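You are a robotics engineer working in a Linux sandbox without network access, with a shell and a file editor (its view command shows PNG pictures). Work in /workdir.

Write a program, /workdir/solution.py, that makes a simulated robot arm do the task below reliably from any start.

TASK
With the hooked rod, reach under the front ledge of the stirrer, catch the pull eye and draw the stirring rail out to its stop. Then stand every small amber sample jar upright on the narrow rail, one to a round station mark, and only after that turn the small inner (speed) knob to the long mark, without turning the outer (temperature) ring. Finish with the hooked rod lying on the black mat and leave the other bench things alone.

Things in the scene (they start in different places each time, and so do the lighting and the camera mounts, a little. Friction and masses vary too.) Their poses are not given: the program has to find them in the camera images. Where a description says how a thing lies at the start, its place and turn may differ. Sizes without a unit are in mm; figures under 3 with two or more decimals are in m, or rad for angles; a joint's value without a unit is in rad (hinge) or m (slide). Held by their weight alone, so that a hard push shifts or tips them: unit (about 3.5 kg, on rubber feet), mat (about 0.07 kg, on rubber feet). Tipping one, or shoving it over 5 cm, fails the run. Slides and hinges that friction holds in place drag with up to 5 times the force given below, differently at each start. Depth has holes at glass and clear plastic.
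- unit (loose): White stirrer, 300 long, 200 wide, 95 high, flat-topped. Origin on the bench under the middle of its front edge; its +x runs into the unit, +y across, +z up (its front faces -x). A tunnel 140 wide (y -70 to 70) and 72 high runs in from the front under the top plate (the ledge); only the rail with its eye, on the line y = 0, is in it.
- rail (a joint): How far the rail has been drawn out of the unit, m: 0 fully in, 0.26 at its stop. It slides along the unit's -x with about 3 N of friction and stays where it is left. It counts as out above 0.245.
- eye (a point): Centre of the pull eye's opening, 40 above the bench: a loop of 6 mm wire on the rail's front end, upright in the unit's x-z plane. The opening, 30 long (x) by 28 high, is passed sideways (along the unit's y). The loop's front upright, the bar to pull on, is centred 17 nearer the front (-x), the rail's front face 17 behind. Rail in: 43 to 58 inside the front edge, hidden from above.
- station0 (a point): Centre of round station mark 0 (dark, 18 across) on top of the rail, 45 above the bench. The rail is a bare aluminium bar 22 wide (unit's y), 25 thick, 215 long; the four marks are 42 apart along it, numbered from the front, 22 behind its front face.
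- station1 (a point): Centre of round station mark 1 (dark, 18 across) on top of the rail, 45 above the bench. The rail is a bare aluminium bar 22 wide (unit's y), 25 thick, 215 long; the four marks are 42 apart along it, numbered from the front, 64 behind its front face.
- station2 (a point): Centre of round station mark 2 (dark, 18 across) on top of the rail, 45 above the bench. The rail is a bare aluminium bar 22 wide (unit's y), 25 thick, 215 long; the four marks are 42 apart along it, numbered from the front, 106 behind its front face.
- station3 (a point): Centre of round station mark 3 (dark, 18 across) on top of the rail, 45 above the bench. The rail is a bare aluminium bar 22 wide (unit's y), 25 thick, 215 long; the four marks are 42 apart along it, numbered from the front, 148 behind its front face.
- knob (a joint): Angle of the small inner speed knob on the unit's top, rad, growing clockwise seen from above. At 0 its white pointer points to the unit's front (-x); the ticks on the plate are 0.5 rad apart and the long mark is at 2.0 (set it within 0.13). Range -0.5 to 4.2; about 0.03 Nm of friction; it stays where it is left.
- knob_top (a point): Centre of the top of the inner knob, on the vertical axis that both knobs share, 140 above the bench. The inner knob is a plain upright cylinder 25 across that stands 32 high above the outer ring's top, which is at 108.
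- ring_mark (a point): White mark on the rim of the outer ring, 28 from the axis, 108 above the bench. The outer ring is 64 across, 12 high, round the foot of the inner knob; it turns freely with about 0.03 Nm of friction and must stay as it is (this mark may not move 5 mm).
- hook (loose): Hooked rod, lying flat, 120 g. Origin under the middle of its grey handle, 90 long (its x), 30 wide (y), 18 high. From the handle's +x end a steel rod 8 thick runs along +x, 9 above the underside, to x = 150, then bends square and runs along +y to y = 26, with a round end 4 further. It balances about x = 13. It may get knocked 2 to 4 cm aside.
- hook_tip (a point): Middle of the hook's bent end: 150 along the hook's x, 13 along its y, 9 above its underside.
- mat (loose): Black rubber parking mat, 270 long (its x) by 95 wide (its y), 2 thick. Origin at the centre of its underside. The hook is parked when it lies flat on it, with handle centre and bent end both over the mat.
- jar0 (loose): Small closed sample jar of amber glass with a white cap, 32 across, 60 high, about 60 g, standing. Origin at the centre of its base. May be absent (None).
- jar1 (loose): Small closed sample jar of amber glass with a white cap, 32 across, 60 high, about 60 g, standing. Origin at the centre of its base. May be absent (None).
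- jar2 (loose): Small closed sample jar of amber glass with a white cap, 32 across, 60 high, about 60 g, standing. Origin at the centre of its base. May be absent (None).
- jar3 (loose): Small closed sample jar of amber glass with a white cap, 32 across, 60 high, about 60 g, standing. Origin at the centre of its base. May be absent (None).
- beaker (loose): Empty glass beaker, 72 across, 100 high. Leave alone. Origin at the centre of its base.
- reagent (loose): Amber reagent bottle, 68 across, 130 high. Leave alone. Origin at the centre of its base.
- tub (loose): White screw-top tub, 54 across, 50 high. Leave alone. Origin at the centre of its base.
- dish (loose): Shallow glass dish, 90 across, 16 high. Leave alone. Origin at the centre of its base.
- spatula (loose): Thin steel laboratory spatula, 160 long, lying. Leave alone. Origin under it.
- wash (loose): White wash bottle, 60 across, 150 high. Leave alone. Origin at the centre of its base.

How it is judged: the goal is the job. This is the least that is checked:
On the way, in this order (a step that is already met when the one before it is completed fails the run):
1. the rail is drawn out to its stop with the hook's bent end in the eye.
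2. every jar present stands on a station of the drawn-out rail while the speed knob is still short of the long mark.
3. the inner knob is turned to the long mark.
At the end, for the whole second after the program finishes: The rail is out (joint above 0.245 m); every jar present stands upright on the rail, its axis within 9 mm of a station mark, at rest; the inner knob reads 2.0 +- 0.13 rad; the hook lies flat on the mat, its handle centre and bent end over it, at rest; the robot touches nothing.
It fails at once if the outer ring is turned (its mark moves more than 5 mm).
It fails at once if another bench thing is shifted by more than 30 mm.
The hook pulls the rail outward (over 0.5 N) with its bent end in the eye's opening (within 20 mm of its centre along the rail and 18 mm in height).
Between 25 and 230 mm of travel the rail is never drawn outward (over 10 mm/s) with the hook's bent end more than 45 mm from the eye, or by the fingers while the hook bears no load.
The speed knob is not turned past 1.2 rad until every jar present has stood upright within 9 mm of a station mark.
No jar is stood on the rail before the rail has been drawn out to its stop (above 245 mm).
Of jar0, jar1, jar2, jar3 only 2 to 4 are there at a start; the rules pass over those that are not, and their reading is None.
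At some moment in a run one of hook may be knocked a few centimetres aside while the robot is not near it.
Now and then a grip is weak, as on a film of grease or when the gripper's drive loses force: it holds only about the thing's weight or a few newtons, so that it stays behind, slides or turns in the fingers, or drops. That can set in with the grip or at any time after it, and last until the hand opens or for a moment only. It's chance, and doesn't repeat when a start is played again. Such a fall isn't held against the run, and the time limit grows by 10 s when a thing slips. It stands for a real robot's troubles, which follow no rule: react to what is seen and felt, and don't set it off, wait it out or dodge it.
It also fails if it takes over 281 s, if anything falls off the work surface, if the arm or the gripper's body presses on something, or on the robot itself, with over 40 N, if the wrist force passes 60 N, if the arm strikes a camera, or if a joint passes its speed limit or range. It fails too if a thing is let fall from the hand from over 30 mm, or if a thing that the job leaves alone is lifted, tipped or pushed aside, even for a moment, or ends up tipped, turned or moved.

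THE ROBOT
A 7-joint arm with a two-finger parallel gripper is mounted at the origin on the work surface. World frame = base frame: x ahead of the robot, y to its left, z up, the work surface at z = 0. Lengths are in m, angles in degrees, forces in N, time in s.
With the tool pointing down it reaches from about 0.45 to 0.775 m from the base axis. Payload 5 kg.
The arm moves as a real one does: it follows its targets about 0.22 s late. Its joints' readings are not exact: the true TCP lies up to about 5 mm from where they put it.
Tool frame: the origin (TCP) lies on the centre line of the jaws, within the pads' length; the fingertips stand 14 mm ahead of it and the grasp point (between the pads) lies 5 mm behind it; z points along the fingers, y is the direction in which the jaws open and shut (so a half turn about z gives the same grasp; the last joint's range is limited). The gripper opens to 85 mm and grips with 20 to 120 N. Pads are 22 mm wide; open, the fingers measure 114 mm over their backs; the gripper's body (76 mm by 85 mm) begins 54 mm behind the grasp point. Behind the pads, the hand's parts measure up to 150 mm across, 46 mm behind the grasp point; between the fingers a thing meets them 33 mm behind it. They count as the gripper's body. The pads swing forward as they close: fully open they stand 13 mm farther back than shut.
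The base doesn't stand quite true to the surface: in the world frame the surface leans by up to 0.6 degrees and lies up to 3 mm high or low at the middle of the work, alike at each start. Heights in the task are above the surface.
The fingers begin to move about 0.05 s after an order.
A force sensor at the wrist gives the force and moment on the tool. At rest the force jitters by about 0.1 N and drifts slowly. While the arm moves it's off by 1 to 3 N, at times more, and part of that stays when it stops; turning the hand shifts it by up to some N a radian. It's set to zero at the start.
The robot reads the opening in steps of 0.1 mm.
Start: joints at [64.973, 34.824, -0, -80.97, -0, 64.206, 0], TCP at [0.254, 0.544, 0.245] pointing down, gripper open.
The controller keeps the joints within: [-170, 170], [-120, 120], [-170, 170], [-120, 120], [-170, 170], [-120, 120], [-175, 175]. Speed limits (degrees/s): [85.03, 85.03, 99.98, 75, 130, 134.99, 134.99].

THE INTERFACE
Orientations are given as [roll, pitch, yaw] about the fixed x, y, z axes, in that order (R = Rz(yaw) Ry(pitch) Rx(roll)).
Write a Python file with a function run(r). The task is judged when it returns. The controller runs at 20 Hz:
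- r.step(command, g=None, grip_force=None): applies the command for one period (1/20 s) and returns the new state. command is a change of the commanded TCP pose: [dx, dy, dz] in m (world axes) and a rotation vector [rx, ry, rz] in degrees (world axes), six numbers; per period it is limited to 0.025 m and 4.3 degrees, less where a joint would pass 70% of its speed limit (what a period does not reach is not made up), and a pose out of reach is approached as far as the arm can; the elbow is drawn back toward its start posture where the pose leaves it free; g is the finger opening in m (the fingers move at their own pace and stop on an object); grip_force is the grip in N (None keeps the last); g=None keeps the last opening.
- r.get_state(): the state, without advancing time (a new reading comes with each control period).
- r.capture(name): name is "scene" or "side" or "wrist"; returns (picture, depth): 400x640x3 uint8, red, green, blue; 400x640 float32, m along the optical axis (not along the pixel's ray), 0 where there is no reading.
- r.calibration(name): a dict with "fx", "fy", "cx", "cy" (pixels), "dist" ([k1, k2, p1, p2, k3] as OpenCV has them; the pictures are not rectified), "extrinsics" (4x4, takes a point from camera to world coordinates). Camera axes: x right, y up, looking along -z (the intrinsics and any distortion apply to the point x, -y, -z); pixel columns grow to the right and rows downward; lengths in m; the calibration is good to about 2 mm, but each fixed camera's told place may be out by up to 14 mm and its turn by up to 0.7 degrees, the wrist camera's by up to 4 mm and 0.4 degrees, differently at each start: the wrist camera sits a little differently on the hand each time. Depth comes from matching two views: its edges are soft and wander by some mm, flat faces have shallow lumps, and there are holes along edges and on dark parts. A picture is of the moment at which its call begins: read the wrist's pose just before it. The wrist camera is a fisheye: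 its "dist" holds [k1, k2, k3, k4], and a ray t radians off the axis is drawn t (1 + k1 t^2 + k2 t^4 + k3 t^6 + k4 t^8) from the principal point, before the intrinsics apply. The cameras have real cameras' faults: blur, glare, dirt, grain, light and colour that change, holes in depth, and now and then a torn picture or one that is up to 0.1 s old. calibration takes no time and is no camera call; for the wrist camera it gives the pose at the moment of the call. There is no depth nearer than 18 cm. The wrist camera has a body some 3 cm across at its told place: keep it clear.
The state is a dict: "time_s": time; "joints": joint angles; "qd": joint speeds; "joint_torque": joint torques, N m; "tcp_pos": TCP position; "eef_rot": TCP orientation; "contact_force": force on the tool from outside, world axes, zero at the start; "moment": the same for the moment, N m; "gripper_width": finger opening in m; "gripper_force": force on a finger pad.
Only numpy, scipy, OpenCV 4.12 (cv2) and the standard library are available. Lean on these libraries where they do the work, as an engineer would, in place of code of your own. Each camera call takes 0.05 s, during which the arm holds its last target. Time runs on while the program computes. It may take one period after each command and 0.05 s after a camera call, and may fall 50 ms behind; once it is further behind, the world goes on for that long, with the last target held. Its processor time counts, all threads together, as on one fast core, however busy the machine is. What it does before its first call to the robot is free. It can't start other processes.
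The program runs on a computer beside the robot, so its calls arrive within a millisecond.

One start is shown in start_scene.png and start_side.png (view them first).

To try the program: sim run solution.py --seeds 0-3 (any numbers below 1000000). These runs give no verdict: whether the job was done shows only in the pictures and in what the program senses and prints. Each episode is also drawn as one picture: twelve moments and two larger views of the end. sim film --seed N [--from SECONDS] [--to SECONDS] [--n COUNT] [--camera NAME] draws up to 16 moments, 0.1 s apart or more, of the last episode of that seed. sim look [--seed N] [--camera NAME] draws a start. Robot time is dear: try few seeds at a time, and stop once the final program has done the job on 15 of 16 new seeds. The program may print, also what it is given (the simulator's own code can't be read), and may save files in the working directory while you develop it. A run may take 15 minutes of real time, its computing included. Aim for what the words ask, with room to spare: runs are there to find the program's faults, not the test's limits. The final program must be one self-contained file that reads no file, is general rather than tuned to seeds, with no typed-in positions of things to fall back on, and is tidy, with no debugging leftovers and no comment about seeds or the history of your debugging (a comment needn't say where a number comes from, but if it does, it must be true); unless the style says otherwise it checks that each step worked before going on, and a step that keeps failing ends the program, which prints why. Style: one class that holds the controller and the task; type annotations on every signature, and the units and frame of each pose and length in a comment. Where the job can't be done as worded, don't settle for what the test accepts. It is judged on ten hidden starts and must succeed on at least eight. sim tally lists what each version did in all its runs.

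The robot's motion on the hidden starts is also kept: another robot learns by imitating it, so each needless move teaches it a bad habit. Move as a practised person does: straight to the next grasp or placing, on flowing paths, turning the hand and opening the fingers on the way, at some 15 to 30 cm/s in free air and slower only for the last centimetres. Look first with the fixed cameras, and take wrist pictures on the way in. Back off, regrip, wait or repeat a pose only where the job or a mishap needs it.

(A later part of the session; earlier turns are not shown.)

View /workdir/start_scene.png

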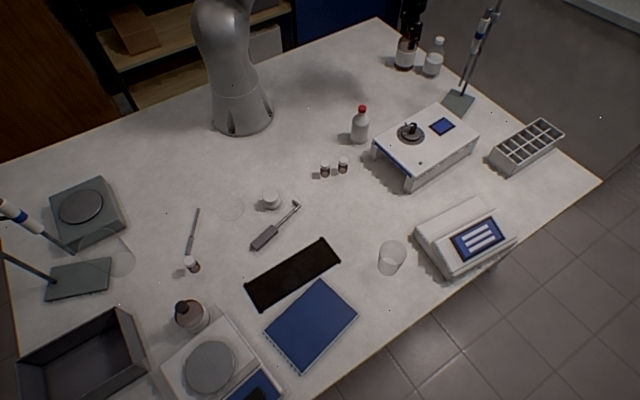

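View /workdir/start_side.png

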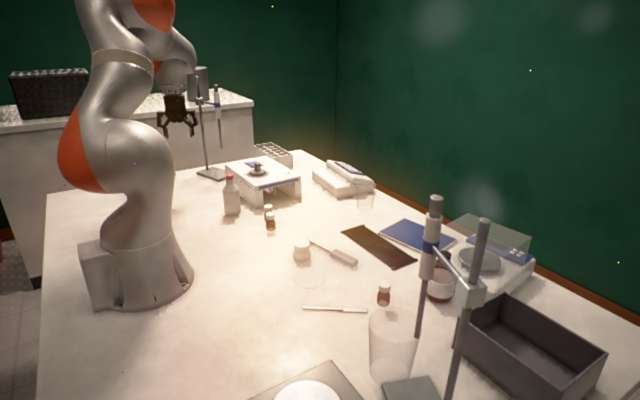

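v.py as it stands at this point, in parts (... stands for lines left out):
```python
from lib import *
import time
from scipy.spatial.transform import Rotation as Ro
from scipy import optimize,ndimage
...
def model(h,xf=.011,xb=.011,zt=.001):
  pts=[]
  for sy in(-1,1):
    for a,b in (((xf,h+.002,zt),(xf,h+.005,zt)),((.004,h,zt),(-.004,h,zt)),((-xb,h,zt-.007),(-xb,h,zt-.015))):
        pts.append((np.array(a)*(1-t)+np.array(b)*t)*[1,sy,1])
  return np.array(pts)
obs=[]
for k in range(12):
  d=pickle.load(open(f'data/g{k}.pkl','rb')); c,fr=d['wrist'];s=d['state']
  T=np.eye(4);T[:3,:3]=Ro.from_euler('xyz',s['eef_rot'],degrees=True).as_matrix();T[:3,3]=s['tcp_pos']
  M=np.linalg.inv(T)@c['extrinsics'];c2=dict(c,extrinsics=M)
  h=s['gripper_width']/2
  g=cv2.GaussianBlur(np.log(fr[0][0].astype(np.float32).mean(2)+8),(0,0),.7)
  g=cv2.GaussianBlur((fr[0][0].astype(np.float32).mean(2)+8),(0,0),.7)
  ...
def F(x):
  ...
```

```bash
cd /workdir; cat > solution.py <<'E'
"""Draw the stirrer's rail out with the hook, stand the jars on it and set the speed knob.

Conventions, unless a comment says otherwise:
  * lengths are in m, angles in rad, forces in N, times in s;
  * a "pose" is the hand's [x, y, z, yaw, pitch] in the world frame: the TCP's position, and
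    R = Rz(yaw) Ry(pitch) Rx(pi), so that the fingers point straight down at pitch 0;
  * a "frame" is a thing's [x, y, yaw] in the world frame;
  * a "height" is measured up from the bench, a "z" in the world frame.
"""
from collections import deque
from typing import Any, Callable, Optional, Sequence

import cv2
import numpy as np
from scipy import ndimage, optimize
from scipy.spatial.transform import Rotation

Array = np.ndarray
Shot = dict[str, Any]                    # one picture with its points: see StirrerTask.look
Box = tuple[float, float, float, float]  # x from, x to, y from, y to; m, in a thing's own frame

PERIOD = 0.05                            # s
FREE, NEAR, TOUCH = 0.25, 0.12, 0.025    # m/s: in free air, close to things, before a contact
RADIAL_SPEED = 0.17                      # m/s to or from the base axis: the elbow's limit
TURN_SPEED = 1.2                         # rad/s
TRIES = 4

# The stirrer: m, unit frame.
UNIT_BOX = (0.0, 0.3, -0.1, 0.1)
UNIT_HEIGHT, RAIL_HEIGHT, EYE_HEIGHT, KNOB_HEIGHT = 0.095, 0.045, 0.040, 0.140
EYE_IN = (0.043, 0.058)                  # x between which the eye lies with the rail in
RAIL_TRAVEL = 0.26
EYE_TO_RAIL = 0.017                      # from the eye's centre back to the rail's front face
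EYE_TO_PULL = 0.010                      # from the eye's centre to the bent end while it pulls
STATIONS = (0.022, 0.064, 0.106, 0.148)  # behind the rail's front face
KNOB_RADIUS = 0.0125
KNOB_GOAL = 2.0                          # rad

# The hook: m, hook frame.
HANDLE_BOX = (-0.045, 0.045, -0.015, 0.015)
ROD_BOX = (0.045, 0.154, -0.004, 0.004)
BEND_BOX = (0.146, 0.154, 0.0, 0.030)
HOOK_TIP = (0.150, 0.013, 0.009)         # middle of the bent end
HOOK_GRIP_HEIGHT = 0.018                 # TCP above the handle's underside

MAT_BOX = (-0.135, 0.135, -0.0475, 0.0475)  # m, mat frame
MAT_HEIGHT = 0.002
JAR_RADIUS, CAP_RADIUS, JAR_HEIGHT = 0.016, 0.0145, 0.060
JAR_GRIP_HEIGHT = 0.038                  # m, TCP above the jar's base


class StirrerTask:
    """Controller, perception and task logic for one run."""

    def __init__(self, robot: Any) -> None:
        self.robot = robot
        self.state = robot.get_state()
        self.target = self.hand()                      # pose that runs along straight lines
        self.trail = deque([self.target] * 5, maxlen=5)  # its last values; their mean is sent
        self.sent = self.target                        # pose the robot has been told
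        self.forces = deque([self.state["contact_force"]] * 4, maxlen=4)  # N, world axes
        self.opening = 0.085                           # m, commanded
        self.grip_force = 40.0                         # N
        self.lenses = {name: self.lens(name) for name in ("scene", "side", "wrist")}
        self.mount_shift = np.zeros(3)                 # m, tool frame: true less told camera place
        self.scene_shift = np.zeros(2)                 # m, world: true less seen by the scene camera
        self.soundings: list[Array] = []               # bench points [x, y, z], m, world
        self.unit = self.hook = self.mat = np.zeros(3)  # frames
        self.knob = np.zeros(2)                        # m, world xy
        self.jars: list[Array] = []                    # m, world xy of those still on the bench
        self.placed: dict[int, Array] = {}             # station number -> m, world xy of its jar
        self.clutter = np.zeros((0, 4))                # cylinders [x, y, radius, height], m, world
        self.eye = float(np.mean(EYE_IN))              # m, unit x of the eye's centre
        self.rail_y = 0.0                              # m, unit y of the rail's centre line
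        self.grip_x = 0.0                              # m, hook x at which the handle is held

    # ------------------------------------------------------------------ geometry

    @staticmethod
    def wrap(angle: float, period: float = 2 * np.pi) -> float:
        return (angle + period / 2) % period - period / 2

    @staticmethod
    def to_world(frame: Array, xy: Sequence[float] | Array) -> Array:
        """Points (m) given in a frame -> world xy."""
        c, s = np.cos(frame[2]), np.sin(frame[2])
        return np.asarray(xy) @ np.array([[c, s], [-s, c]]) + frame[:2]

    @staticmethod
    def to_local(frame: Array, xy: Array) -> Array:
        """World xy (m) -> points in a frame."""
        c, s = np.cos(frame[2]), np.sin(frame[2])
        return (xy - frame[:2]) @ np.array([[c, -s], [s, c]])

    @staticmethod
    def box_distance(xy: Array, box: Box) -> Array:
        """Distance (m) from points in the box's frame to the box; negative inside."""
        dx = np.maximum(box[0] - xy[..., 0], xy[..., 0] - box[1])
        dy = np.maximum(box[2] - xy[..., 1], xy[..., 1] - box[3])
        return np.where((dx > 0) & (dy > 0), np.hypot(dx, dy), np.maximum(dx, dy))

    @staticmethod
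    def rotation(pose: Array) -> Rotation:
        return Rotation.from_euler("xyz", [np.pi, pose[4], pose[3]])

    def bench(self, xy: Array) -> float:
        """World z (m) of the bench at world xy, from the nearest wrist-camera soundings."""
        if not self.soundings:
            return 0.0
        known = np.array(self.soundings)
        weights = (np.sum((known[:, :2] - xy) ** 2, axis=1) + 0.03 ** 2) ** -2
        return float(np.average(known[:, 2], weights=weights))

    def pose_at(self, xy: Array, height: float, yaw: float, pitch: float = 0.0) -> Array:
        """Hand pose at world xy (m) with the TCP at a height (m) above the bench."""
        return np.array([xy[0], xy[1], self.bench(xy) + height, yaw, pitch])

    # ------------------------------------------------------------------ motion

    def hand(self) -> Array:
        """The measured pose."""
        _, pitch, yaw = np.radians(self.state["eef_rot"])
        return np.array([*self.state["tcp_pos"], yaw, pitch])

    def force(self) -> Array:
        """Wrist force (N, world axes), averaged over the last periods."""
        return np.mean(self.forces, axis=0)

    def tick(self) -> None:
        """One control period. The running mean of the target rounds corners and ramps speed."""
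        self.trail.append(self.target)
        pose = np.mean(self.trail, axis=0)
        turn = (self.rotation(pose) * self.rotation(self.sent).inv()).as_rotvec(degrees=True)
        self.state = self.robot.step([*(pose[:3] - self.sent[:3]), *turn],
                                     self.opening, self.grip_force)
        self.sent = pose
        self.forces.append(self.state["contact_force"])

    def advance(self, goal: Array, speed: float) -> bool:
        """Move the target one period toward a pose at a speed (m/s); True once it is there."""
        way = goal - self.target
        outward = self.target[:2] / np.linalg.norm(self.target[:2])
        swing = (outward[0] * way[1] - outward[1] * way[0]) / np.linalg.norm(self.target[:2])
        time_left = max(np.linalg.norm(way[:3]) / speed, abs(way[:2] @ outward) / RADIAL_SPEED,
                        max(abs(way[3]), abs(way[3] - swing), 2 * abs(way[4])) / TURN_SPEED, PERIOD)
        self.target = self.target + way * PERIOD / time_left
        self.tick()
        return time_left <= PERIOD

    def move(self, goal: Array, speed: float, stop: Optional[Callable[[], bool]] = None) -> bool:
        """Send the target to a pose; the arm flows on into the next move. False if stopped."""
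        while True:
            arrived = self.advance(goal, speed)
            if stop and stop():
                self.halt()
                return False
            if arrived:
                return True

    def settle(self, within: float = 0.001, stop: Optional[Callable[[], bool]] = None) -> bool:
        """Let the arm come within a distance (m) of the target. False if stopped."""
        for waited in range(30):
            error = self.hand() - self.target
            if np.linalg.norm(error[:3]) < within and abs(self.wrap(error[3])) < 8 * within:
                break
            if waited == 18:  # at rest but short: make up what the joint speed limits cut off
                self.sent = self.hand()
            self.tick()
            if stop and stop():
                self.halt()
                return False
        return True

    def halt(self) -> None:
        """Take back the part of the motion that the arm has not yet made."""
        self.target = np.array([*self.state["tcp_pos"], *self.target[3:]])
        self.trail.extend([np.array([*self.target[:3], *self.sent[3:]])] * len(self.trail))
        self.tick()

    def feeler(self, direction: Sequence[float] | Array, limit: float) -> Callable[[], bool]:
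        """Test for the force along a world direction having grown by a limit (N) from now."""
        before = self.force()
        return lambda: bool((self.state["contact_force"] - before) @ direction > limit)

    def grip(self, force: float) -> float:
        """Close the fingers with a force (N); returns the width (m) at which they stop."""
        self.opening, self.grip_force = 0.0, force
        widths = []
        while len(widths) < 4 or (widths[-3] - widths[-1] > 0.0004 and len(widths) < 30):
            self.tick()
            widths.append(self.state["gripper_width"])
        return widths[-1]

    def release(self, opening: float) -> None:
        """Open the fingers to a width (m)."""
        self.opening = opening
        for _ in range(12):
            self.tick()
            if self.state["gripper_width"] > opening - 0.006:
                break

    # ------------------------------------------------------------------ keeping clear of things

    def obstacles(self, but: Optional[Array] = None) -> Array:
        """Cylinders [x, y, radius, height] (m, world) of all but the jar at world xy `but`."""
        rows = [[*xy, JAR_RADIUS, JAR_HEIGHT] for xy in self.jars if xy is not but]
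        rows += [[*xy, JAR_RADIUS, RAIL_HEIGHT + JAR_HEIGHT] for xy in self.placed.values()]
        rows += [[*self.to_world(self.unit, (x, y)), 0.015, UNIT_HEIGHT]
                 for x in np.linspace(0.015, 0.285, 19) for y in np.linspace(-0.085, 0.085, 12)]
        rows += [[*self.to_world(self.unit, (x, 0.0)), 0.011, RAIL_HEIGHT]
                 for x in np.arange(self.eye + 0.025, 0.0, 0.01)]
        rows += [[*self.to_world(self.unit, (self.eye + x, 0.0)), 0.004, EYE_HEIGHT + 0.02]
                 for x in (-0.017, -0.006, 0.006, 0.017)]
        rows.append([*self.knob, 0.032, KNOB_HEIGHT])
        return np.vstack([rows, self.clutter])

    @staticmethod
    def hand_parts(opening: float) -> list[tuple[Box, float]]:
        """Outlines (m, in the hand's frame seen from above) and their undersides (m above TCP)."""
        fingers, links = opening / 2 + 0.015, 0.062 + 0.15 * opening
        return [((-0.012, 0.012, -fingers, fingers), -0.014),
                ((-0.018, 0.018, -fingers - 0.012, fingers + 0.012), 0.020),
                ((-0.020, 0.020, -links, links), 0.040),
                ((-0.043, 0.043, -0.045, 0.045), 0.059),
                ((0.030, 0.092, -0.005, 0.045), 0.105)]

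    def gaps(self, pose: Array, box: Box, things: Array) -> Array:
        """Level distance (m) from one of the hand's outlines at a pose to each cylinder."""
        return self.box_distance(self.to_local(pose[[0, 1, 3]], things[:, :2]), box) - things[:, 2]

    def clearance(self, pose: Array, opening: float, things: Array) -> float:
        """Least level distance (m, at most 0.015) from the hand at a pose to the cylinders."""
        return min(np.min(self.gaps(pose, box, things)[things[:, 3] > pose[2] + low - 0.008],
                          initial=0.015) for box, low in self.hand_parts(opening))

    def travel(self, goal: Array, load: Optional[tuple[Box, float]] = None,
               stop: Optional[Callable[[], bool]] = None) -> bool:
        """Go to a pose on a taut arch over whatever the hand or its load would come near."""
        count = 30
        path = np.linspace(self.target, goal, count)
        things = self.obstacles()
        need = path[:, 2].copy()
        for box, low in self.hand_parts(self.opening if load is None else 0.032) + ([load] if load else []):
            gaps = np.array([self.gaps(pose, box, things) for pose in path])
            ends = np.where(gaps[[0, -1]] > 0, gaps[[0, -1]], np.inf).min(axis=0)
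            near = gaps < np.clip(ends - 0.002, 0.005, 0.022)
            need = np.maximum(need, np.where(near, things[:, 3] + 0.022 - low, 0.0).max(axis=1))
        corners = [0]
        while corners[-1] < count - 1:
            i = corners[-1]
            slopes = (need[i + 1:] - need[i]) / np.arange(1, count - i)
            corners.append(i + 1 + int(np.flatnonzero(slopes > slopes.max() - 1e-6)[-1]))
        path[:, 2] = need
        for pose in [*path[corners], goal]:
            way = pose - self.target
            steep = abs(way[2]) > 2 * np.linalg.norm(way[:2])
            if np.abs(way).max() > 1e-4 and not self.move(pose, 0.7 * FREE if steep else FREE, stop):
                return False
        return True

    # ------------------------------------------------------------------ cameras

    def lens(self, name: str) -> tuple[Array, Array, Array]:
        """Camera matrix, distortion, and each pixel's ray (camera frame, 1 m along the axis)."""
        told = self.robot.calibration(name)
        matrix = np.array([[told["fx"], 0, told["cx"]], [0, told["fy"], told["cy"]], [0, 0, 1]])
        dist = np.asarray(told["dist"], float)
        undistort = cv2.fisheye.undistortPoints if name == "wrist" else cv2.undistortPoints
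        pixels = np.mgrid[:400, :640][::-1].reshape(2, -1).T.astype(np.float32)
        flat = undistort(np.ascontiguousarray(pixels[:, None]), matrix, dist)[:, 0]
        return matrix, dist, np.c_[flat[:, 0], -flat[:, 1], -np.ones(len(flat))].astype(np.float32)

    def look(self, name: str) -> Shot:
        """A picture ("grey"), its camera pose (4x4, world), its points' world "xy" and "height"
        (m), and the bench "plane" (a, b, c of world z = a x + b y + c) that they rest on."""
        camera = np.array(self.robot.calibration(name)["extrinsics"])
        tool = self.hand()
        if name == "wrist":
            camera[:3, 3] += self.rotation(tool).apply(self.mount_shift)
        elif name == "scene":
            camera[:2, 3] += self.scene_shift
        picture, depth = self.robot.capture(name)
        self.state = self.robot.get_state()
        seen = np.flatnonzero(depth)
        points = (self.lenses[name][2][seen] * depth.ravel()[seen, None]) \
            @ camera[:3, :3].T.astype(np.float32) + camera[:3, 3].astype(np.float32)
        sample = points[::40]
        sample = sample[(np.abs(sample[:, 2]) < 0.04) & (np.hypot(*sample[:, :2].T) < 1.0)]
        plane = np.array([0.0, 0.0, self.bench(tool[:2])])
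        if len(sample) > 100:
            plane[2] = np.median(sample[:, 2])
            rows = np.c_[sample[:, :2], np.ones(len(sample))]
            for tolerance in (0.006, 0.003, 0.0015) if name == "wrist" else (0.02, 0.01, 0.005):
                flat = np.abs(rows @ plane - sample[:, 2]) < tolerance
                plane = np.linalg.lstsq(rows[flat], sample[flat, 2], rcond=None)[0]
        return {"name": name, "picture": picture, "grey": cv2.cvtColor(picture, cv2.COLOR_RGB2GRAY),
                "camera": camera, "tool": tool, "plane": plane, "xy": points[:, :2],
                "height": points[:, 2] - points[:, :2] @ plane[:2].astype(np.float32) - np.float32(plane[2])}

    def pixels(self, name: str, camera: Array, points: Array) -> Array:
        """Pixel (column, row) of points (m) given in the frame in which `camera` (4x4) stands."""
        matrix, dist, _ = self.lenses[name]
        local = (points.reshape(-1, 3) - camera[:3, 3]) @ camera[:3, :3] * [1, -1, -1]
        project = cv2.fisheye.projectPoints if name == "wrist" else cv2.projectPoints
        flat = project(local[:, None], np.zeros(3), np.zeros(3), matrix, dist)[0]
        return flat.reshape(*points.shape[:-1], 2)

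    @staticmethod
    def grid(area: Box, cell: float) -> Array:
        """Cell centres [row, column, xy] (m) over an area; columns run along x, rows along y."""
        return np.stack(np.meshgrid(*(low + cell * np.arange(round((high - low) / cell) + 1)
                                      for low, high in (area[:2], area[2:]))), axis=-1)

    def top_view(self, shot: Shot, frame: Array, area: Box, cell: float, z: float) -> Array:
        """Grey picture of an area (m, in a frame) of the level plane at world z; NaN off view."""
        xy = self.to_world(frame, self.grid(area, cell))
        at = self.pixels(shot["name"], shot["camera"], np.dstack([xy, np.full(xy.shape[:2], z)]))
        return ndimage.map_coordinates(shot["grey"].astype(np.float32), [at[..., 1], at[..., 0]],
                                       order=1, cval=np.nan)

    def evidence(self, shots: list[Shot], frame: Array, area: Box, cell: float,
                 band: tuple[float, float]) -> Array:
        """Map of an area (m, in a frame): +1 where the shots saw a surface within a band of
        heights (m), -1 where they saw one outside it, 0 where they saw nothing."""
        rows, columns = self.grid(area, cell).shape[:2]
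        votes, counts = np.zeros(rows * columns), np.zeros(rows * columns)
        c, s = np.float32(np.cos(frame[2]) / cell), np.float32(np.sin(frame[2]) / cell)
        for shot in shots:
            x, y = (shot["xy"][:, i] - np.float32(frame[i]) for i in (0, 1))
            column = c * x + s * y + np.float32(0.5 - area[0] / cell)
            row = c * y - s * x + np.float32(0.5 - area[2] / cell)
            keep = np.flatnonzero((column > 0) & (column < columns) & (row > 0) & (row < rows))
            index = row[keep].astype(int) * columns + column[keep].astype(int)
            height = shot["height"][keep]
            votes += np.bincount(index, (height > band[0]) & (height < band[1]), len(votes))
            counts += np.bincount(index, minlength=len(votes))
        return ((2 * votes - counts) / np.maximum(counts, 1)).reshape(rows, columns).astype(np.float32)

    def match(self, image: Array, frame: Array, area: Box, cell: float,
              outline: Callable[[Array], Array], extent: Box, rim: float,
              turns: Sequence[float] | Array) -> tuple[Array, float]:
        """Best frame, and its score (1 is perfect), of a shape in an evidence map of an area.

        `outline` gives the signed distance (m) from points in the shape's frame to its edge. Only
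        its part within `extent` (m, its frame) and a rim (m) to either side of the edge counts.
        `turns` are the yaws to try, relative to the map's frame."""
        best, found = -np.inf, frame
        corners = np.array([[x, y] for x in extent[:2] for y in extent[2:]])
        for turn in turns:
            turned = self.to_world(np.array([0.0, 0.0, turn]), corners)
            low, high = turned.min(axis=0), turned.max(axis=0)
            own = self.to_local(np.array([0.0, 0.0, turn]),
                                self.grid((low[0], high[0], low[1], high[1]), cell))
            distance = outline(own)
            mask = np.clip(-2 * distance / cell, -1, 1) * np.clip((rim - np.abs(distance)) / cell + 0.5, 0, 1)
            mask *= self.box_distance(own, extent) < cell / 2
            mask = np.where(mask > 0, mask / mask[mask > 0].sum(), mask / -mask[mask < 0].sum()) / 2
            scores = cv2.matchTemplate(image, mask.astype(np.float32), cv2.TM_CCORR)
            _, score, _, at = cv2.minMaxLoc(scores)
            if score > best:
                origin = np.array([area[0], area[2]]) + cell * np.array(at) - low
                best, found = score, np.array([*self.to_world(frame, origin), frame[2] + turn])
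        return found, best

    def find_disc(self, shots: list[Shot], near: Array, reach: float, radius: float,
                  height: float) -> tuple[Array, float]:
        """World xy (m) and score of a level disc at a height within a reach (m) of world xy."""
        frame, size, cell = np.array([*near, 0.0]), radius + 0.004, 0.001
        area = (-size - reach, size + reach) * 2
        image = self.evidence(shots, frame, area, cell, (height - 0.005, height + 0.005))
        found, score = self.match(image, frame, area, cell,
                                  lambda xy: np.linalg.norm(xy, axis=-1) - radius,
                                  (-size, size) * 2, 0.004, [0.0])
        return found[:2], score

    def sound(self, shots: list[Shot], xy: Array) -> None:
        """Note the bench's z at world xy (m) as the wrist shots saw it."""
        self.soundings.append(np.array([*xy, np.median([s["plane"] @ [*xy, 1] for s in shots])]))

    def calibrate_mount(self) -> None:
        """Find the wrist camera's true place on the hand from the outlines of the open pads."""
        shot = self.look("wrist")
        tool = np.eye(4)
        tool[:3, :3], tool[:3, 3] = self.rotation(shot["tool"]).as_matrix(), shot["tool"][:3]
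        camera = np.linalg.inv(tool) @ shot["camera"]
        grey = cv2.GaussianBlur(shot["grey"].astype(np.float32), (0, 0), 0.7)
        y = self.state["gripper_width"] / 2
        # Three edges of each pad (m, tool frame) and the way (tool frame) out of the pad.
        ends = np.array([[(0.0078, y + 0.002, 0.0016), (0.0078, y + 0.005, 0.0016)],
                         [(0.002, y, 0.0016), (-0.006, y, 0.0016)],
                         [(-0.0121, y, -0.006), (-0.0121, y, -0.014)]])
        out = np.array([(1, 0, 1), (0, -1, 1), (-1, -1, 0)]) * 0.001
        ends, out = np.vstack([ends, ends * [1, -1, 1]]), np.vstack([out, out * [1, -1, 1]])
        edges = np.linspace(ends[:, 0], ends[:, 1], 8, axis=1)
        steps = np.arange(-18, 18, 0.25)  # pixels
        shift = np.zeros(3)
        for _ in range(2):
            lines = self.pixels("wrist", camera, edges - shift)
            normals = (lines[:, -1] - lines[:, 0])[:, ::-1] * [1, -1]
            outward = self.pixels("wrist", camera, edges[:, 0] - shift + out) - lines[:, 0]
            normals *= (np.sign(np.sum(normals * outward, 1)) / np.linalg.norm(normals, axis=1))[:, None]
            offsets = []
            for line, normal in zip(lines, normals):
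                at = line + steps[:, None, None] * normal
                rise = np.gradient(ndimage.map_coordinates(grey, [at[..., 1], at[..., 0]], order=1).mean(1))
                offsets.append(line.mean(axis=0) @ normal + steps[np.argmax(rise)])
            fit = optimize.least_squares(
                lambda d: np.sum(self.pixels("wrist", camera, edges - d).mean(1) * normals, 1) - offsets,
                shift, loss="soft_l1", x_scale=0.001)
            shift = fit.x
        print("mount", (shift * 1000).round(1), fit.fun.round(1))
        if np.abs(fit.fun).max() < 2.0 and np.abs(shift).max() < 0.007:
            self.mount_shift = shift

    # ------------------------------------------------------------------ finding things

    def hook_outline(self, xy: Array) -> Array:
        return np.minimum.reduce([self.box_distance(xy, box) for box in (HANDLE_BOX, ROD_BOX, BEND_BOX)])

    def find_caps(self, shots: list[Shot], height: float) -> list[Array]:
        """World xy (m) of every jar cap at a height (m) that a fixed camera sees."""
        area, cell = (0.2, 0.85, -0.7, 0.7), 0.004  # m, world: what the arm can work on
        image = self.evidence(shots, np.zeros(3), area, cell, (height - 0.012, height + 0.01))
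        radii = np.linalg.norm(self.grid((-0.032, 0.032) * 2, cell), axis=-1)
        core, rim = radii < CAP_RADIUS - 0.002, (radii > 0.021) & (radii < 0.031)
        top = np.maximum(image, 0)
        inside = cv2.filter2D(image, -1, (core / core.sum()).astype(np.float32))
        around = cv2.filter2D(top, -1, (rim / rim.sum()).astype(np.float32))
        score = inside - 3 * around
        peaks = (score > 0.3) & (score == ndimage.maximum_filter(score, 7))
        print("caps", np.sort(score[(score > 0.1) & (score == ndimage.maximum_filter(score, 7))]).round(2))
        return list(self.grid(area, cell)[peaks])

    def survey(self) -> None:
        """Find everything roughly with the scene camera."""
        shots = [self.look("scene") for _ in range(3)]
        area, cell = (0.2, 0.9, -0.7, 0.7), 0.004  # m, world: what the arm can work on
        world, places = np.zeros(3), self.grid(area, cell)

        top = self.evidence(shots, world, area, cell, (UNIT_HEIGHT - 0.01, UNIT_HEIGHT + 0.012)) > 0
        self.unit = self.find_rectangle(ndimage.binary_closing(top, iterations=2), places, UNIT_BOX, "stirrer")
        raised = self.evidence(shots, world, area, cell, (KNOB_HEIGHT - 0.015, KNOB_HEIGHT + 0.01)) > 0
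        raised &= self.box_distance(self.to_local(self.unit, places), (-0.14, 0.14, -0.09, 0.09)) < 0
        if not raised.any():
            raise RuntimeError("no knob to be seen on the stirrer")
        self.knob = np.median(places[raised], axis=0)
        if self.to_local(self.unit, self.knob)[0] > 0:  # the knob is in the front half
            self.unit[2] = self.wrap(self.unit[2] + np.pi)
        self.unit[:2] = self.to_world(self.unit, (-UNIT_BOX[1] / 2, 0.0))

        grey = self.top_view(shots[0], world, area, cell, shots[0]["plane"] @ [0.55, 0.0, 1.0])
        grey = np.nan_to_num(grey, nan=np.nanmedian(grey))
        dark = ndimage.binary_opening(grey < 0.35 * ndimage.percentile_filter(grey[::8, ::8], 70, 11).repeat(8, 0).repeat(8, 1)[:grey.shape[0], :grey.shape[1]], iterations=5, structure=np.ones((3, 3)))
        self.mat = self.find_rectangle(dark, places, MAT_BOX, "mat")

        self.jars = self.find_caps(shots, JAR_HEIGHT)
        image = self.evidence(shots, world, area, cell, (0.006, 0.036))
        self.hook, score = self.match(image, world, area, cell, self.hook_outline,
                                      (-0.06, 0.168, -0.028, 0.044), 0.012, np.radians(np.arange(-180, 180, 6)))
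        print("hook score", score)
        self.map_clutter(shots)

    def find_rectangle(self, mask: Array, places: Array, box: Box, name: str) -> Array:
        """Frame (centred, x along its length) of the blob in a map that has the size of a box."""
        labels, count = ndimage.label(mask)
        best, found = 0.04, None
        for label in np.flatnonzero(np.bincount(labels.ravel())[1:] > 500) + 1:
            centre, (length, width), angle = cv2.minAreaRect(places[labels == label].astype(np.float32))
            if length < width:
                length, width, angle = width, length, angle + 90
            misfit = abs(length - (box[1] - box[0])) + abs(width - (box[3] - box[2]))
            if misfit < best:
                best, found = misfit, np.array([*centre, self.wrap(np.radians(angle))])
        print(name, "misfit", best)
        if found is None:
            raise RuntimeError(f"the {name} is not to be seen")
        return found

    def map_clutter(self, shots: list[Shot]) -> None:
        """Keep, as thin cylinders, whatever else stands on the bench."""
        cell = 0.008
        xy, height = np.vstack([s["xy"] for s in shots]), np.concatenate([s["height"] for s in shots])
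        keep = (height > 0.012) & (height < 0.18) & (xy[:, 0] > 0.2) & (np.hypot(*xy.T) < 0.9)
        xy, height = xy[keep], height[keep]
        keep = self.box_distance(self.to_local(self.unit, xy), UNIT_BOX) > 0.015
        keep &= (self.hook_outline(self.to_local(self.hook, xy)) > 0.012) | (height > 0.03)
        for jar in self.jars:
            keep &= (np.linalg.norm(xy - jar, axis=1) > 0.032) | (height > JAR_HEIGHT + 0.015)
        cells, index, counts = np.unique(np.round(xy[keep] / cell), axis=0, return_inverse=True, return_counts=True)
        tops = np.zeros(len(cells))
        np.maximum.at(tops, index.ravel(), height[keep])
        solid = np.c_[cells * cell, np.full(len(cells), cell / 2), tops][counts > len(shots)]
        # Glass gives no depth, so a bottle's body is assumed under each tall cap.
        bodies = solid[solid[:, 3] > 0.115] * [1, 1, 0, 0] + [0, 0, 0.02, 0.1]
        self.clutter = np.vstack([solid, bodies])

    def sight(self, hover: Array, load: Optional[tuple[Box, float]] = None) -> list[Shot]:
        """Travel to a pose and take wrist pictures while the hand curves on downward."""
        self.travel(hover, load)
        below, shots = hover - [0, 0, 0.03, 0, 0], []
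        for period in range(7):
            self.advance(below, 0.07)
            if period in (4, 5, 6):
                shots.append(self.look("wrist"))
        return shots

    def measure_unit(self) -> None:
        """Fly over the stirrer's front edge toward the hook, and tie the scene to what is seen."""
        over = self.pose_at(self.to_world(self.unit, (0.06, 0.02)), 0.25, self.unit[2])
        self.move(over, FREE)
        onward = self.pose_at(self.to_world(self.hook, (0.013, 0.0)), 0.19, self.hook[2])
        shots: list[Shot] = []
        while len(shots) < 4:
            for _ in range(3):
                self.advance(onward, 0.8 * FREE)
            if self.to_local(self.unit, self.hand()[:2])[0] < 0.06:
                shots.append(self.look("wrist"))
        area, cell = (-0.045, 0.185, -0.145, 0.145), 0.001  # m, unit frame
        image = self.evidence(shots, self.unit, area, cell, (UNIT_HEIGHT - 0.005, UNIT_HEIGHT + 0.05))
        found, turns = self.unit, np.radians(np.arange(-2.4, 2.5, 0.8))
        for _ in range(2):
            found, score = self.match(image, self.unit, area, cell, lambda xy: self.box_distance(xy, UNIT_BOX),
                                      (-0.005, 0.14, -0.105, 0.105), 0.005, turns)
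            turns = found[2] - self.unit[2] + np.radians([-0.4, -0.2, 0.0, 0.2, 0.4])
            self.advance(onward, FREE)
        print("unit", found, score, "shift", found - self.unit)
        if score < 0.3:
            raise RuntimeError("the wrist camera did not find the stirrer's front edge")
        self.sound(shots, found[:2])
        self.scene_shift = shift = found[:2] - self.unit[:2]
        self.unit, self.knob, self.jars = found, self.knob + shift, [xy + shift for xy in self.jars]
        for places in (self.hook, self.mat, self.clutter):
            places[..., :2] += shift

    # ------------------------------------------------------------------ the hook and the rail

    def pick_hook(self) -> None:
        self.opening = 0.055
        shots = self.sight(self.pose_at(self.to_world(self.hook, (0.013, 0.0)), 0.17, self.hook[2]))
        area = (-0.11, 0.22, -0.11, 0.11)
        image = self.evidence(shots, self.hook, area, 0.002, (0.006, 0.04))
        extent = (-0.052, 0.16, -0.022, 0.036)
        found, score = self.match(image, self.hook, area, 0.002, self.hook_outline, extent, 0.006, np.radians(np.arange(-24, 25, 3)))
        area = (-0.06, 0.17, -0.035, 0.05)
        image = self.evidence(shots, found, area, 0.001, (0.006, 0.04))
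        found, score = self.match(image, found, area, 0.001, self.hook_outline, extent, 0.004, np.radians(np.arange(-1.5, 1.6, 0.5)))
        print("hook", found, score, found - self.hook)
        self.hook = found
        self.sound(shots, found[:2])
        self.grip_x = 0.015
        grasp = self.pose_at(self.to_world(found, (self.grip_x, 0.0)), HOOK_GRIP_HEIGHT, found[2])
        self.move(grasp + [0, 0, 0.08, 0, 0], NEAR)
        self.move(grasp + [0, 0, 0.015, 0, 0], 0.7 * FREE)
        self.move(grasp, 0.06)
        self.settle()
        print("width", self.grip(80.0))

    def tip_pose(self, x: float, y: float, height: float = EYE_HEIGHT) -> Array:
        """Hand pose that puts the middle of the bent end at unit x, y and a height (m)."""
        pose = self.pose_at(self.to_world(self.unit, (x, y)), height - HOOK_TIP[2] + HOOK_GRIP_HEIGHT, self.unit[2])
        pose[:2] = self.to_world(self.unit, (x - HOOK_TIP[0] + self.grip_x, y - HOOK_TIP[1]))
        return pose

    def tip_x(self) -> float:
        return self.to_local(self.unit, self.hand()[:2])[0] + HOOK_TIP[0] - self.grip_x

    def hook_load(self) -> tuple[Box, float]:
        return (-0.045 - self.grip_x, 0.154 - self.grip_x, -0.015, 0.03), -HOOK_GRIP_HEIGHT

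    def draw_rail(self) -> None:
        inward = np.array([np.cos(self.unit[2]), np.sin(self.unit[2]), 0.0])
        across = np.array([-inward[1], inward[0], 0.0])
        self.look("wrist")
        self.move(self.target + [0, 0, 0.03, 0, 0], NEAR)
        self.travel(self.tip_pose(-0.03, -0.028), self.hook_load())
        self.look("wrist")
        self.move(self.tip_pose(self.eye + 0.001, -0.028), NEAR)
        self.settle(0.006)
        self.look("wrist")
        felt = self.feeler(-across, 4.0)
        ok = self.move(self.tip_pose(self.eye + 0.001, 0.0), 0.04, felt) and self.settle(0.003, felt)
        print("engaged", ok, self.force())
        self.look("wrist")
        n = [0]
        def watch():
            n[0] += 1
            if n[0] % 5 == 0: self.look("wrist")
            return False
        self.move(self.tip_pose(0.015, 0.0), 0.05, watch)
        self.move(self.tip_pose(EYE_IN[1] - RAIL_TRAVEL - EYE_TO_PULL + 0.012, 0.0), NEAR, watch)
        felt = self.feeler(inward, 6.0)
        ok = self.move(self.tip_pose(EYE_IN[0] - RAIL_TRAVEL - EYE_TO_PULL - 0.01, 0.0), 0.02, felt)
        print("stop", not ok, self.tip_x(), self.force() @ inward)
        self.eye = self.tip_x() + EYE_TO_PULL
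        self.move(self.tip_pose(self.eye - 0.002, 0.0), 0.05)
        self.move(self.tip_pose(self.eye - 0.002, -0.034), 0.08)
        self.move(self.tip_pose(self.eye - 0.02, -0.045), NEAR)

    def park_hook(self) -> None:
        yaw = self.target[3] + self.wrap(self.mat[2] - self.target[3], np.pi)
        frame = np.array([*self.mat[:2], yaw])
        rest = self.pose_at(self.to_world(frame, (self.grip_x - 0.06, -0.0065)), MAT_HEIGHT + HOOK_GRIP_HEIGHT, yaw)
        self.travel(rest + [0, 0, 0.02, 0, 0], self.hook_load())
        self.look("scene")
        self.move(rest + [0, 0, 0.008, 0, 0], 0.06)
        felt = self.feeler([0, 0, 1], 3.0)
        ok = self.move(rest - [0, 0, 0.002, 0, 0], TOUCH, felt) and self.settle(stop=felt)
        print("park touch", not ok, self.hand()[2] - rest[2])
        self.release(0.055)
        self.move(self.target + [0, 0, 0.04, 0, 0], 0.7 * FREE)

    # ------------------------------------------------------------------ the jars

    def station(self, number: int) -> Array:
        return self.to_world(self.unit, (self.eye + EYE_TO_RAIL + STATIONS[number], self.rail_y))

    def move_jar(self, jar: Array, number: int) -> None:
        self.opening = 0.055
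        things = self.obstacles(but=jar)
        turns = np.radians(np.arange(-90, 91, 10))
        yaw = self.unit[2] + max(turns, key=lambda t: self.clearance(self.pose_at(jar, JAR_GRIP_HEIGHT, self.unit[2] + t), self.opening, things) - 0.002 * abs(t))
        shots = self.sight(self.pose_at(jar, 0.17, yaw))
        xy, score = self.find_disc(shots, jar, 0.025, CAP_RADIUS, JAR_HEIGHT)
        print("jar", xy, xy - jar, score, np.degrees(yaw - self.unit[2]), self.clearance(self.pose_at(jar, JAR_GRIP_HEIGHT, yaw), self.opening, things))
        self.sound(shots, xy)
        grasp = self.pose_at(xy, JAR_GRIP_HEIGHT, yaw)
        self.move(grasp + [0, 0, 0.07, 0, 0], NEAR)
        self.move(grasp, NEAR)
        self.settle(0.0015)
        print("width", self.grip(30.0))
        self.look("wrist")
        self.jars = [other for other in self.jars if other is not jar]
        self.move(grasp + [0, 0, 0.03, 0, 0], NEAR)
        load = ((-JAR_RADIUS, JAR_RADIUS) * 2, -JAR_GRIP_HEIGHT)
        rest = self.pose_at(self.station(number), RAIL_HEIGHT + JAR_GRIP_HEIGHT, self.unit[2])
        self.travel(rest + [0, 0, 0.035, 0, 0], load)
        self.look("wrist")
        self.move(rest + [0, 0, 0.01, 0, 0], 0.07)
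        self.look("wrist")
        felt = self.feeler([0, 0, 1], 3.0)
        ok = self.move(rest - [0, 0, 0.002, 0, 0], TOUCH, felt) and self.settle(stop=felt)
        print("jar touch", not ok, self.hand()[2] - rest[2])
        self.release(0.05)
        self.placed[number] = self.station(number)
        self.move(self.target + [0, 0, 0.055, 0, 0], 0.7 * FREE)

    # ------------------------------------------------------------------ the knob

    def read_knob(self, shot: Shot) -> float:
        area, cell = (-0.0105, 0.0105) * 2, 0.0003
        grey = self.top_view(shot, np.array([*self.knob, self.unit[2]]), area, cell, self.bench(self.knob) + KNOB_HEIGHT)
        places = self.grid(area, cell)
        inside = np.linalg.norm(places, axis=-1) < area[1]
        dark, light = np.percentile(grey[inside], [40, 98])
        labels, count = ndimage.label(inside & (grey > (dark + light) / 2))
        bar = places[labels == 1 + np.argmax(np.bincount(labels.ravel())[1:])]
        along = np.linalg.eigh(np.cov(bar.T))[1][:, 1]
        along *= np.sign(along @ bar.mean(axis=0))
        return self.wrap(np.arctan2(along[1], -along[0]) - KNOB_GOAL) + KNOB_GOAL

    def turn_knob(self) -> None:
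        self.opening = 0.05
        shots = self.sight(self.pose_at(self.knob, 0.25, self.unit[2]))
        xy, score = self.find_disc(shots, self.knob, 0.02, KNOB_RADIUS, KNOB_HEIGHT)
        print("knob", xy - self.knob, score, self.to_local(self.unit, xy))
        self.knob = xy
        self.sound(shots, xy)
        print("angle", [self.read_knob(s) for s in shots])
        grasp = self.pose_at(xy, KNOB_HEIGHT - 0.009, self.unit[2])
        self.move(grasp + [0, 0, 0.04, 0, 0], NEAR)
        self.move(grasp, 0.08)
        self.settle()
        angle = self.read_knob(self.look("wrist"))
        print("angle", angle, "width", self.grip(40.0), self.force())
        self.move(grasp - [0, 0, 0, KNOB_GOAL - angle, 0], NEAR)
        self.settle()
        print(self.force())
        self.release(0.05)
        print("angle", self.read_knob(self.look("wrist")))
        self.move(self.target + [0, 0, 0.05, 0, 0], NEAR)
        self.settle(0.003)

    def perform(self) -> None:
        self.calibrate_mount()
        self.survey()
        self.measure_unit()
        self.pick_hook()
        self.draw_rail()
        self.park_hook()
        while self.jars:
            jar = min(self.jars, key=lambda xy: np.linalg.norm(xy - self.unit[:2]))
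            self.move_jar(jar, len(self.jars) - 1)
        self.turn_knob()


def run(r: Any) -> None:
    try:
        StirrerTask(r).perform()
    except RuntimeError as reason:
        print(f"Stopped: {reason}")
E
cat > off.py <<'E'
import pickle,numpy as np,cv2,time,sys
import solution as S
np.set_printoptions(suppress=True,precision=3,linewidth=200)
class Fake:
    def __init__(s,d): s.d=d;s.n={}
    def get_state(s): return s.d['state']
    def calibration(s,n): return s.d[n][0]
    def capture(s,n): s.n[n]=s.n.get(n,-1)+1; return s.d[n][1][s.n[n]%3]
if __name__=='__main__':
  ims=[]
  for k in range(12):
    t0=time.process_time()
    t=S.StirrerTask(Fake(pickle.load(open(f'data/g{k}.pkl','rb'))));t1=time.process_time()
    t.calibrate_mount();t2=time.process_time();t.survey();t3=time.process_time()
    print(k,t.unit,t.hook,t.mat,t.to_local(t.unit,t.knob),len(t.jars),len(t.clutter),np.diff([t0,t1,t2,t3]))
    sh=t.look('scene');A=(.2,.9,-.65,.65)
    g=t.top_view(sh,np.zeros(3),A,.002,sh['plane']@[.55,0,1]);g=np.nan_to_num(g);im=cv2.cvtColor(np.clip(g*170/np.median(g),0,255).astype(np.uint8),cv2.COLOR_GRAY2BGR)
    px=lambda p:np.round((np.array(p)-[A[0],A[2]])/.002).astype(int)
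    for c in t.clutter: cv2.circle(im,px(c[:2]),1,(255,int(c[3]*1400),0),-1)
    for f,b in((t.unit,S.UNIT_BOX),(t.mat,S.MAT_BOX),(t.hook,S.HANDLE_BOX),(t.hook,S.ROD_BOX),(t.hook,S.BEND_BOX)):
        cv2.polylines(im,[px(t.to_world(f,[(b[0],b[2]),(b[1],b[2]),(b[1],b[3]),(b[0],b[3])]))],True,(0,0,255))
    for j in t.jars+[t.knob,t.unit[:2]]: cv2.circle(im,px(j),8,(0,255,0))
    ims.append(im[::-1])
  cv2.imwrite('pics/a.png',np.vstack([np.hstack(ims[i*6:i*6+6]) for i in range(2)]))
E
python3 off.py
```

View /workdir/pics/a.png

```text
mount [ 1.4 -1.9  0.7] [-0.9 -0.2  0.2  0.9  0.3 -0.3]
stirrer misfit 0.009617009758949302
mat misfit 0.008005467951297779
caps [0.1  0.1  0.11 0.11 0.11 0.11 0.11 0.12 0.13 0.14 0.15 0.15 0.18 0.23 0.27 0.33 0.57 0.86 0.9  0.93 0.97]
hook score 0.7674475312232971
0 [0.546 0.278 1.631] [ 0.47  -0.169  1.466] [ 0.643 -0.171  1.611] [0.116 0.035] 6 1596 [0.12  0.073 0.679]
mount [0.7 2.  0.5] [-0.2 -0.1  0.1  0.3  0.   0. ]
stirrer misfit 0.01435057818889618
mat misfit 0.005732906758785267
caps [0.11 0.11 0.11 0.11 0.14 0.17 0.18 0.18 0.21 0.21 0.37 0.61 0.73 0.79 0.96 0.96]
hook score 0.7965781688690186
1 [0.539 0.243 1.643] [ 0.552 -0.167  1.361] [ 0.651 -0.204  1.604] [0.115 0.035] 6 1680 [0.088 0.061 0.686]
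mount [ 2.2 -1.2 -0.4] [ 0.5  0.2 -0.3 -0.7 -0.1  0.1]
stirrer misfit 0.0060631632804870605
mat misfit 0.014008601903915424
caps [0.1  0.1  0.12 0.14 0.14 0.14 0.15 0.15 0.15 0.16 0.16 0.17 0.2  0.31 0.33 0.74 0.76 0.89 0.94]
hook score 0.763863205909729
2 [0.555 0.247 1.491] [ 0.52  -0.203  1.361] [ 0.63  -0.186  1.59 ] [0.111 0.036] 6 1725 [0.09  0.064 0.64 ]
mount [-0.8 -0.8  1.2] [-0.1 -0.1  0.2  0.2  0.1 -0.1]
stirrer misfit 0.011470839381217957
mat misfit 0.01700008451938631
caps [0.1  0.1  0.1  0.1  0.11 0.11 0.11 0.11 0.11 0.11 0.11 0.16 0.18 0.18 0.18 0.22 0.25 0.26 0.8  0.85 0.88 0.97]
hook score 0.769405722618103
3 [0.531 0.273 1.768] [ 0.549 -0.184  1.676] [ 0.648 -0.19   1.571] [0.113 0.038] 4 1619 [0.101 0.098 0.64 ]
mount [-1.6 -0.7 -3.5] [-0.9 -0.2  0.2  0.8  0.4 -0.4]
stirrer misfit 0.010941341519355774
mat misfit 0.006499139368534107
caps [0.1  0.1  0.1  0.1  0.1  0.1  0.1  0.11 0.14 0.14 0.15 0.15 0.17 0.17 0.17 0.17 0.17 0.18 0.25 0.34 0.89 0.91 0.95]
hook score 0.8130946159362793
4 [0.513 0.204 1.412] [ 0.504 -0.208  1.571] [ 0.611 -0.113  1.628] [0.112 0.035] 4 1714 [0.091 0.061 0.688]
mount [-3.4 -1.6 -2.2] [ 0.4  0.3 -0.5 -0.8 -0.1  0.1]
stirrer misfit 0.011322468519210815
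mat misfit 0.009000068306922931
caps [0.1  0.11 0.11 0.11 0.12 0.14 0.14 0.14 0.18 0.18 0.19 0.31 0.33 0.36 0.36 0.38 0.63 0.88 0.89 0.96 0.97]
hook score 0.7632992267608643
5 [0.558 0.242 1.594] [ 0.564 -0.188  1.571] [ 0.658 -0.208  1.571] [0.115 0.035] 10 1616 [0.088 0.053 0.666]
mount [-0.7 -1.9  2.6] [-0.2 -0.1  0.1  0.3  0.2 -0.2]
stirrer misfit 0.011696511507034324
mat misfit 0.009593186676502247
caps [0.11 0.12 0.15 0.15 0.17 0.17 0.17 0.17 0.17 0.17 0.17 0.2  0.21 0.23 0.26 0.65 0.78 0.87 0.96 0.96]
hook score 0.7579418420791626
6 [0.57  0.207 1.525] [ 0.586 -0.149  1.885] [ 0.659 -0.178  1.523] [0.111 0.04 ] 5 1655 [0.109 0.089 0.778]
mount [-0.8  0.5  0.6] [-0.6 -0.1  0.1  0.6  0.1 -0.1]
stirrer misfit 0.014509066939353943
mat misfit 0.011248511970043201
caps [0.1  0.1  0.1  0.11 0.11 0.12 0.12 0.14 0.14 0.14 0.14 0.17 0.18 0.18 0.19 0.19 0.19 0.19 0.2  0.21 0.21 0.64 0.86 0.94]
hook score 0.8151154518127441
7 [0.59  0.233 1.492] [ 0.496 -0.14   1.571] [ 0.594 -0.086  1.539] [0.113 0.031] 3 1680 [0.111 0.074 0.721]
mount [0.3 0.8 0.9] [ 0.5  0.3 -0.4 -0.8 -0.2  0.1]
stirrer misfit 0.01566946506500244
mat misfit 0.003081088662147541
caps [0.1  0.11 0.14 0.14 0.14 0.15 0.15 0.29 0.72 0.73 0.87 0.88 0.9 ]
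hook score 0.7236266136169434
8 [0.564 0.246 1.708] [ 0.546 -0.241  1.466] [ 0.614 -0.198  1.527] [0.114 0.034] 5 1604 [0.093 0.054 0.7  ]
mount [-0.7 -2.3  0.8] [ 0.1  0.1 -0.2 -0.2  0.  -0. ]
stirrer misfit 0.011396491527557395
mat misfit 0.01700008451938631
caps [0.11 0.11 0.11 0.13 0.14 0.14 0.16 0.17 0.17 0.29 0.3  0.35 0.36 0.88 0.91 0.92]
hook score 0.7675327062606812
9 [0.563 0.27  1.787] [ 0.502 -0.156  1.78 ] [ 0.636 -0.162  1.571] [0.117 0.038] 6 1628 [0.105 0.08  0.723]
mount [ 1.5  1.8 -2. ] [-0.3 -0.2  0.2  0.4  0.1 -0.1]
stirrer misfit 0.011930286884307861
mat misfit 0.00618836075067522
caps [0.11 0.11 0.11 0.11 0.11 0.12 0.12 0.14 0.14 0.15 0.18 0.18 0.19 0.2  0.21 0.28 0.28 0.38 0.39 0.52 0.81 0.83]
hook score 0.8351886868476868
10 [0.575 0.281 1.637] [ 0.554 -0.128  1.78 ] [ 0.651 -0.184  1.609] [0.113 0.036] 5 1514 [0.112 0.068 0.77 ]
mount [ 2.5 -1.7 -1.6] [-0.   0.2 -0.2 -0.1 -0.2  0.1]
stirrer misfit 0.01057543754577639
mat misfit 0.008459737300872822
caps [0.11 0.11 0.11 0.11 0.11 0.11 0.13 0.14 0.15 0.17 0.18 0.18 0.23 0.66 0.84 0.87 0.91]
hook score 0.7358943819999695
11 [0.523 0.264 1.499] [ 0.506 -0.233  1.466] [ 0.595 -0.2    1.552] [0.114 0.035] 4 1756 [0.102 0.073 0.713]
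```

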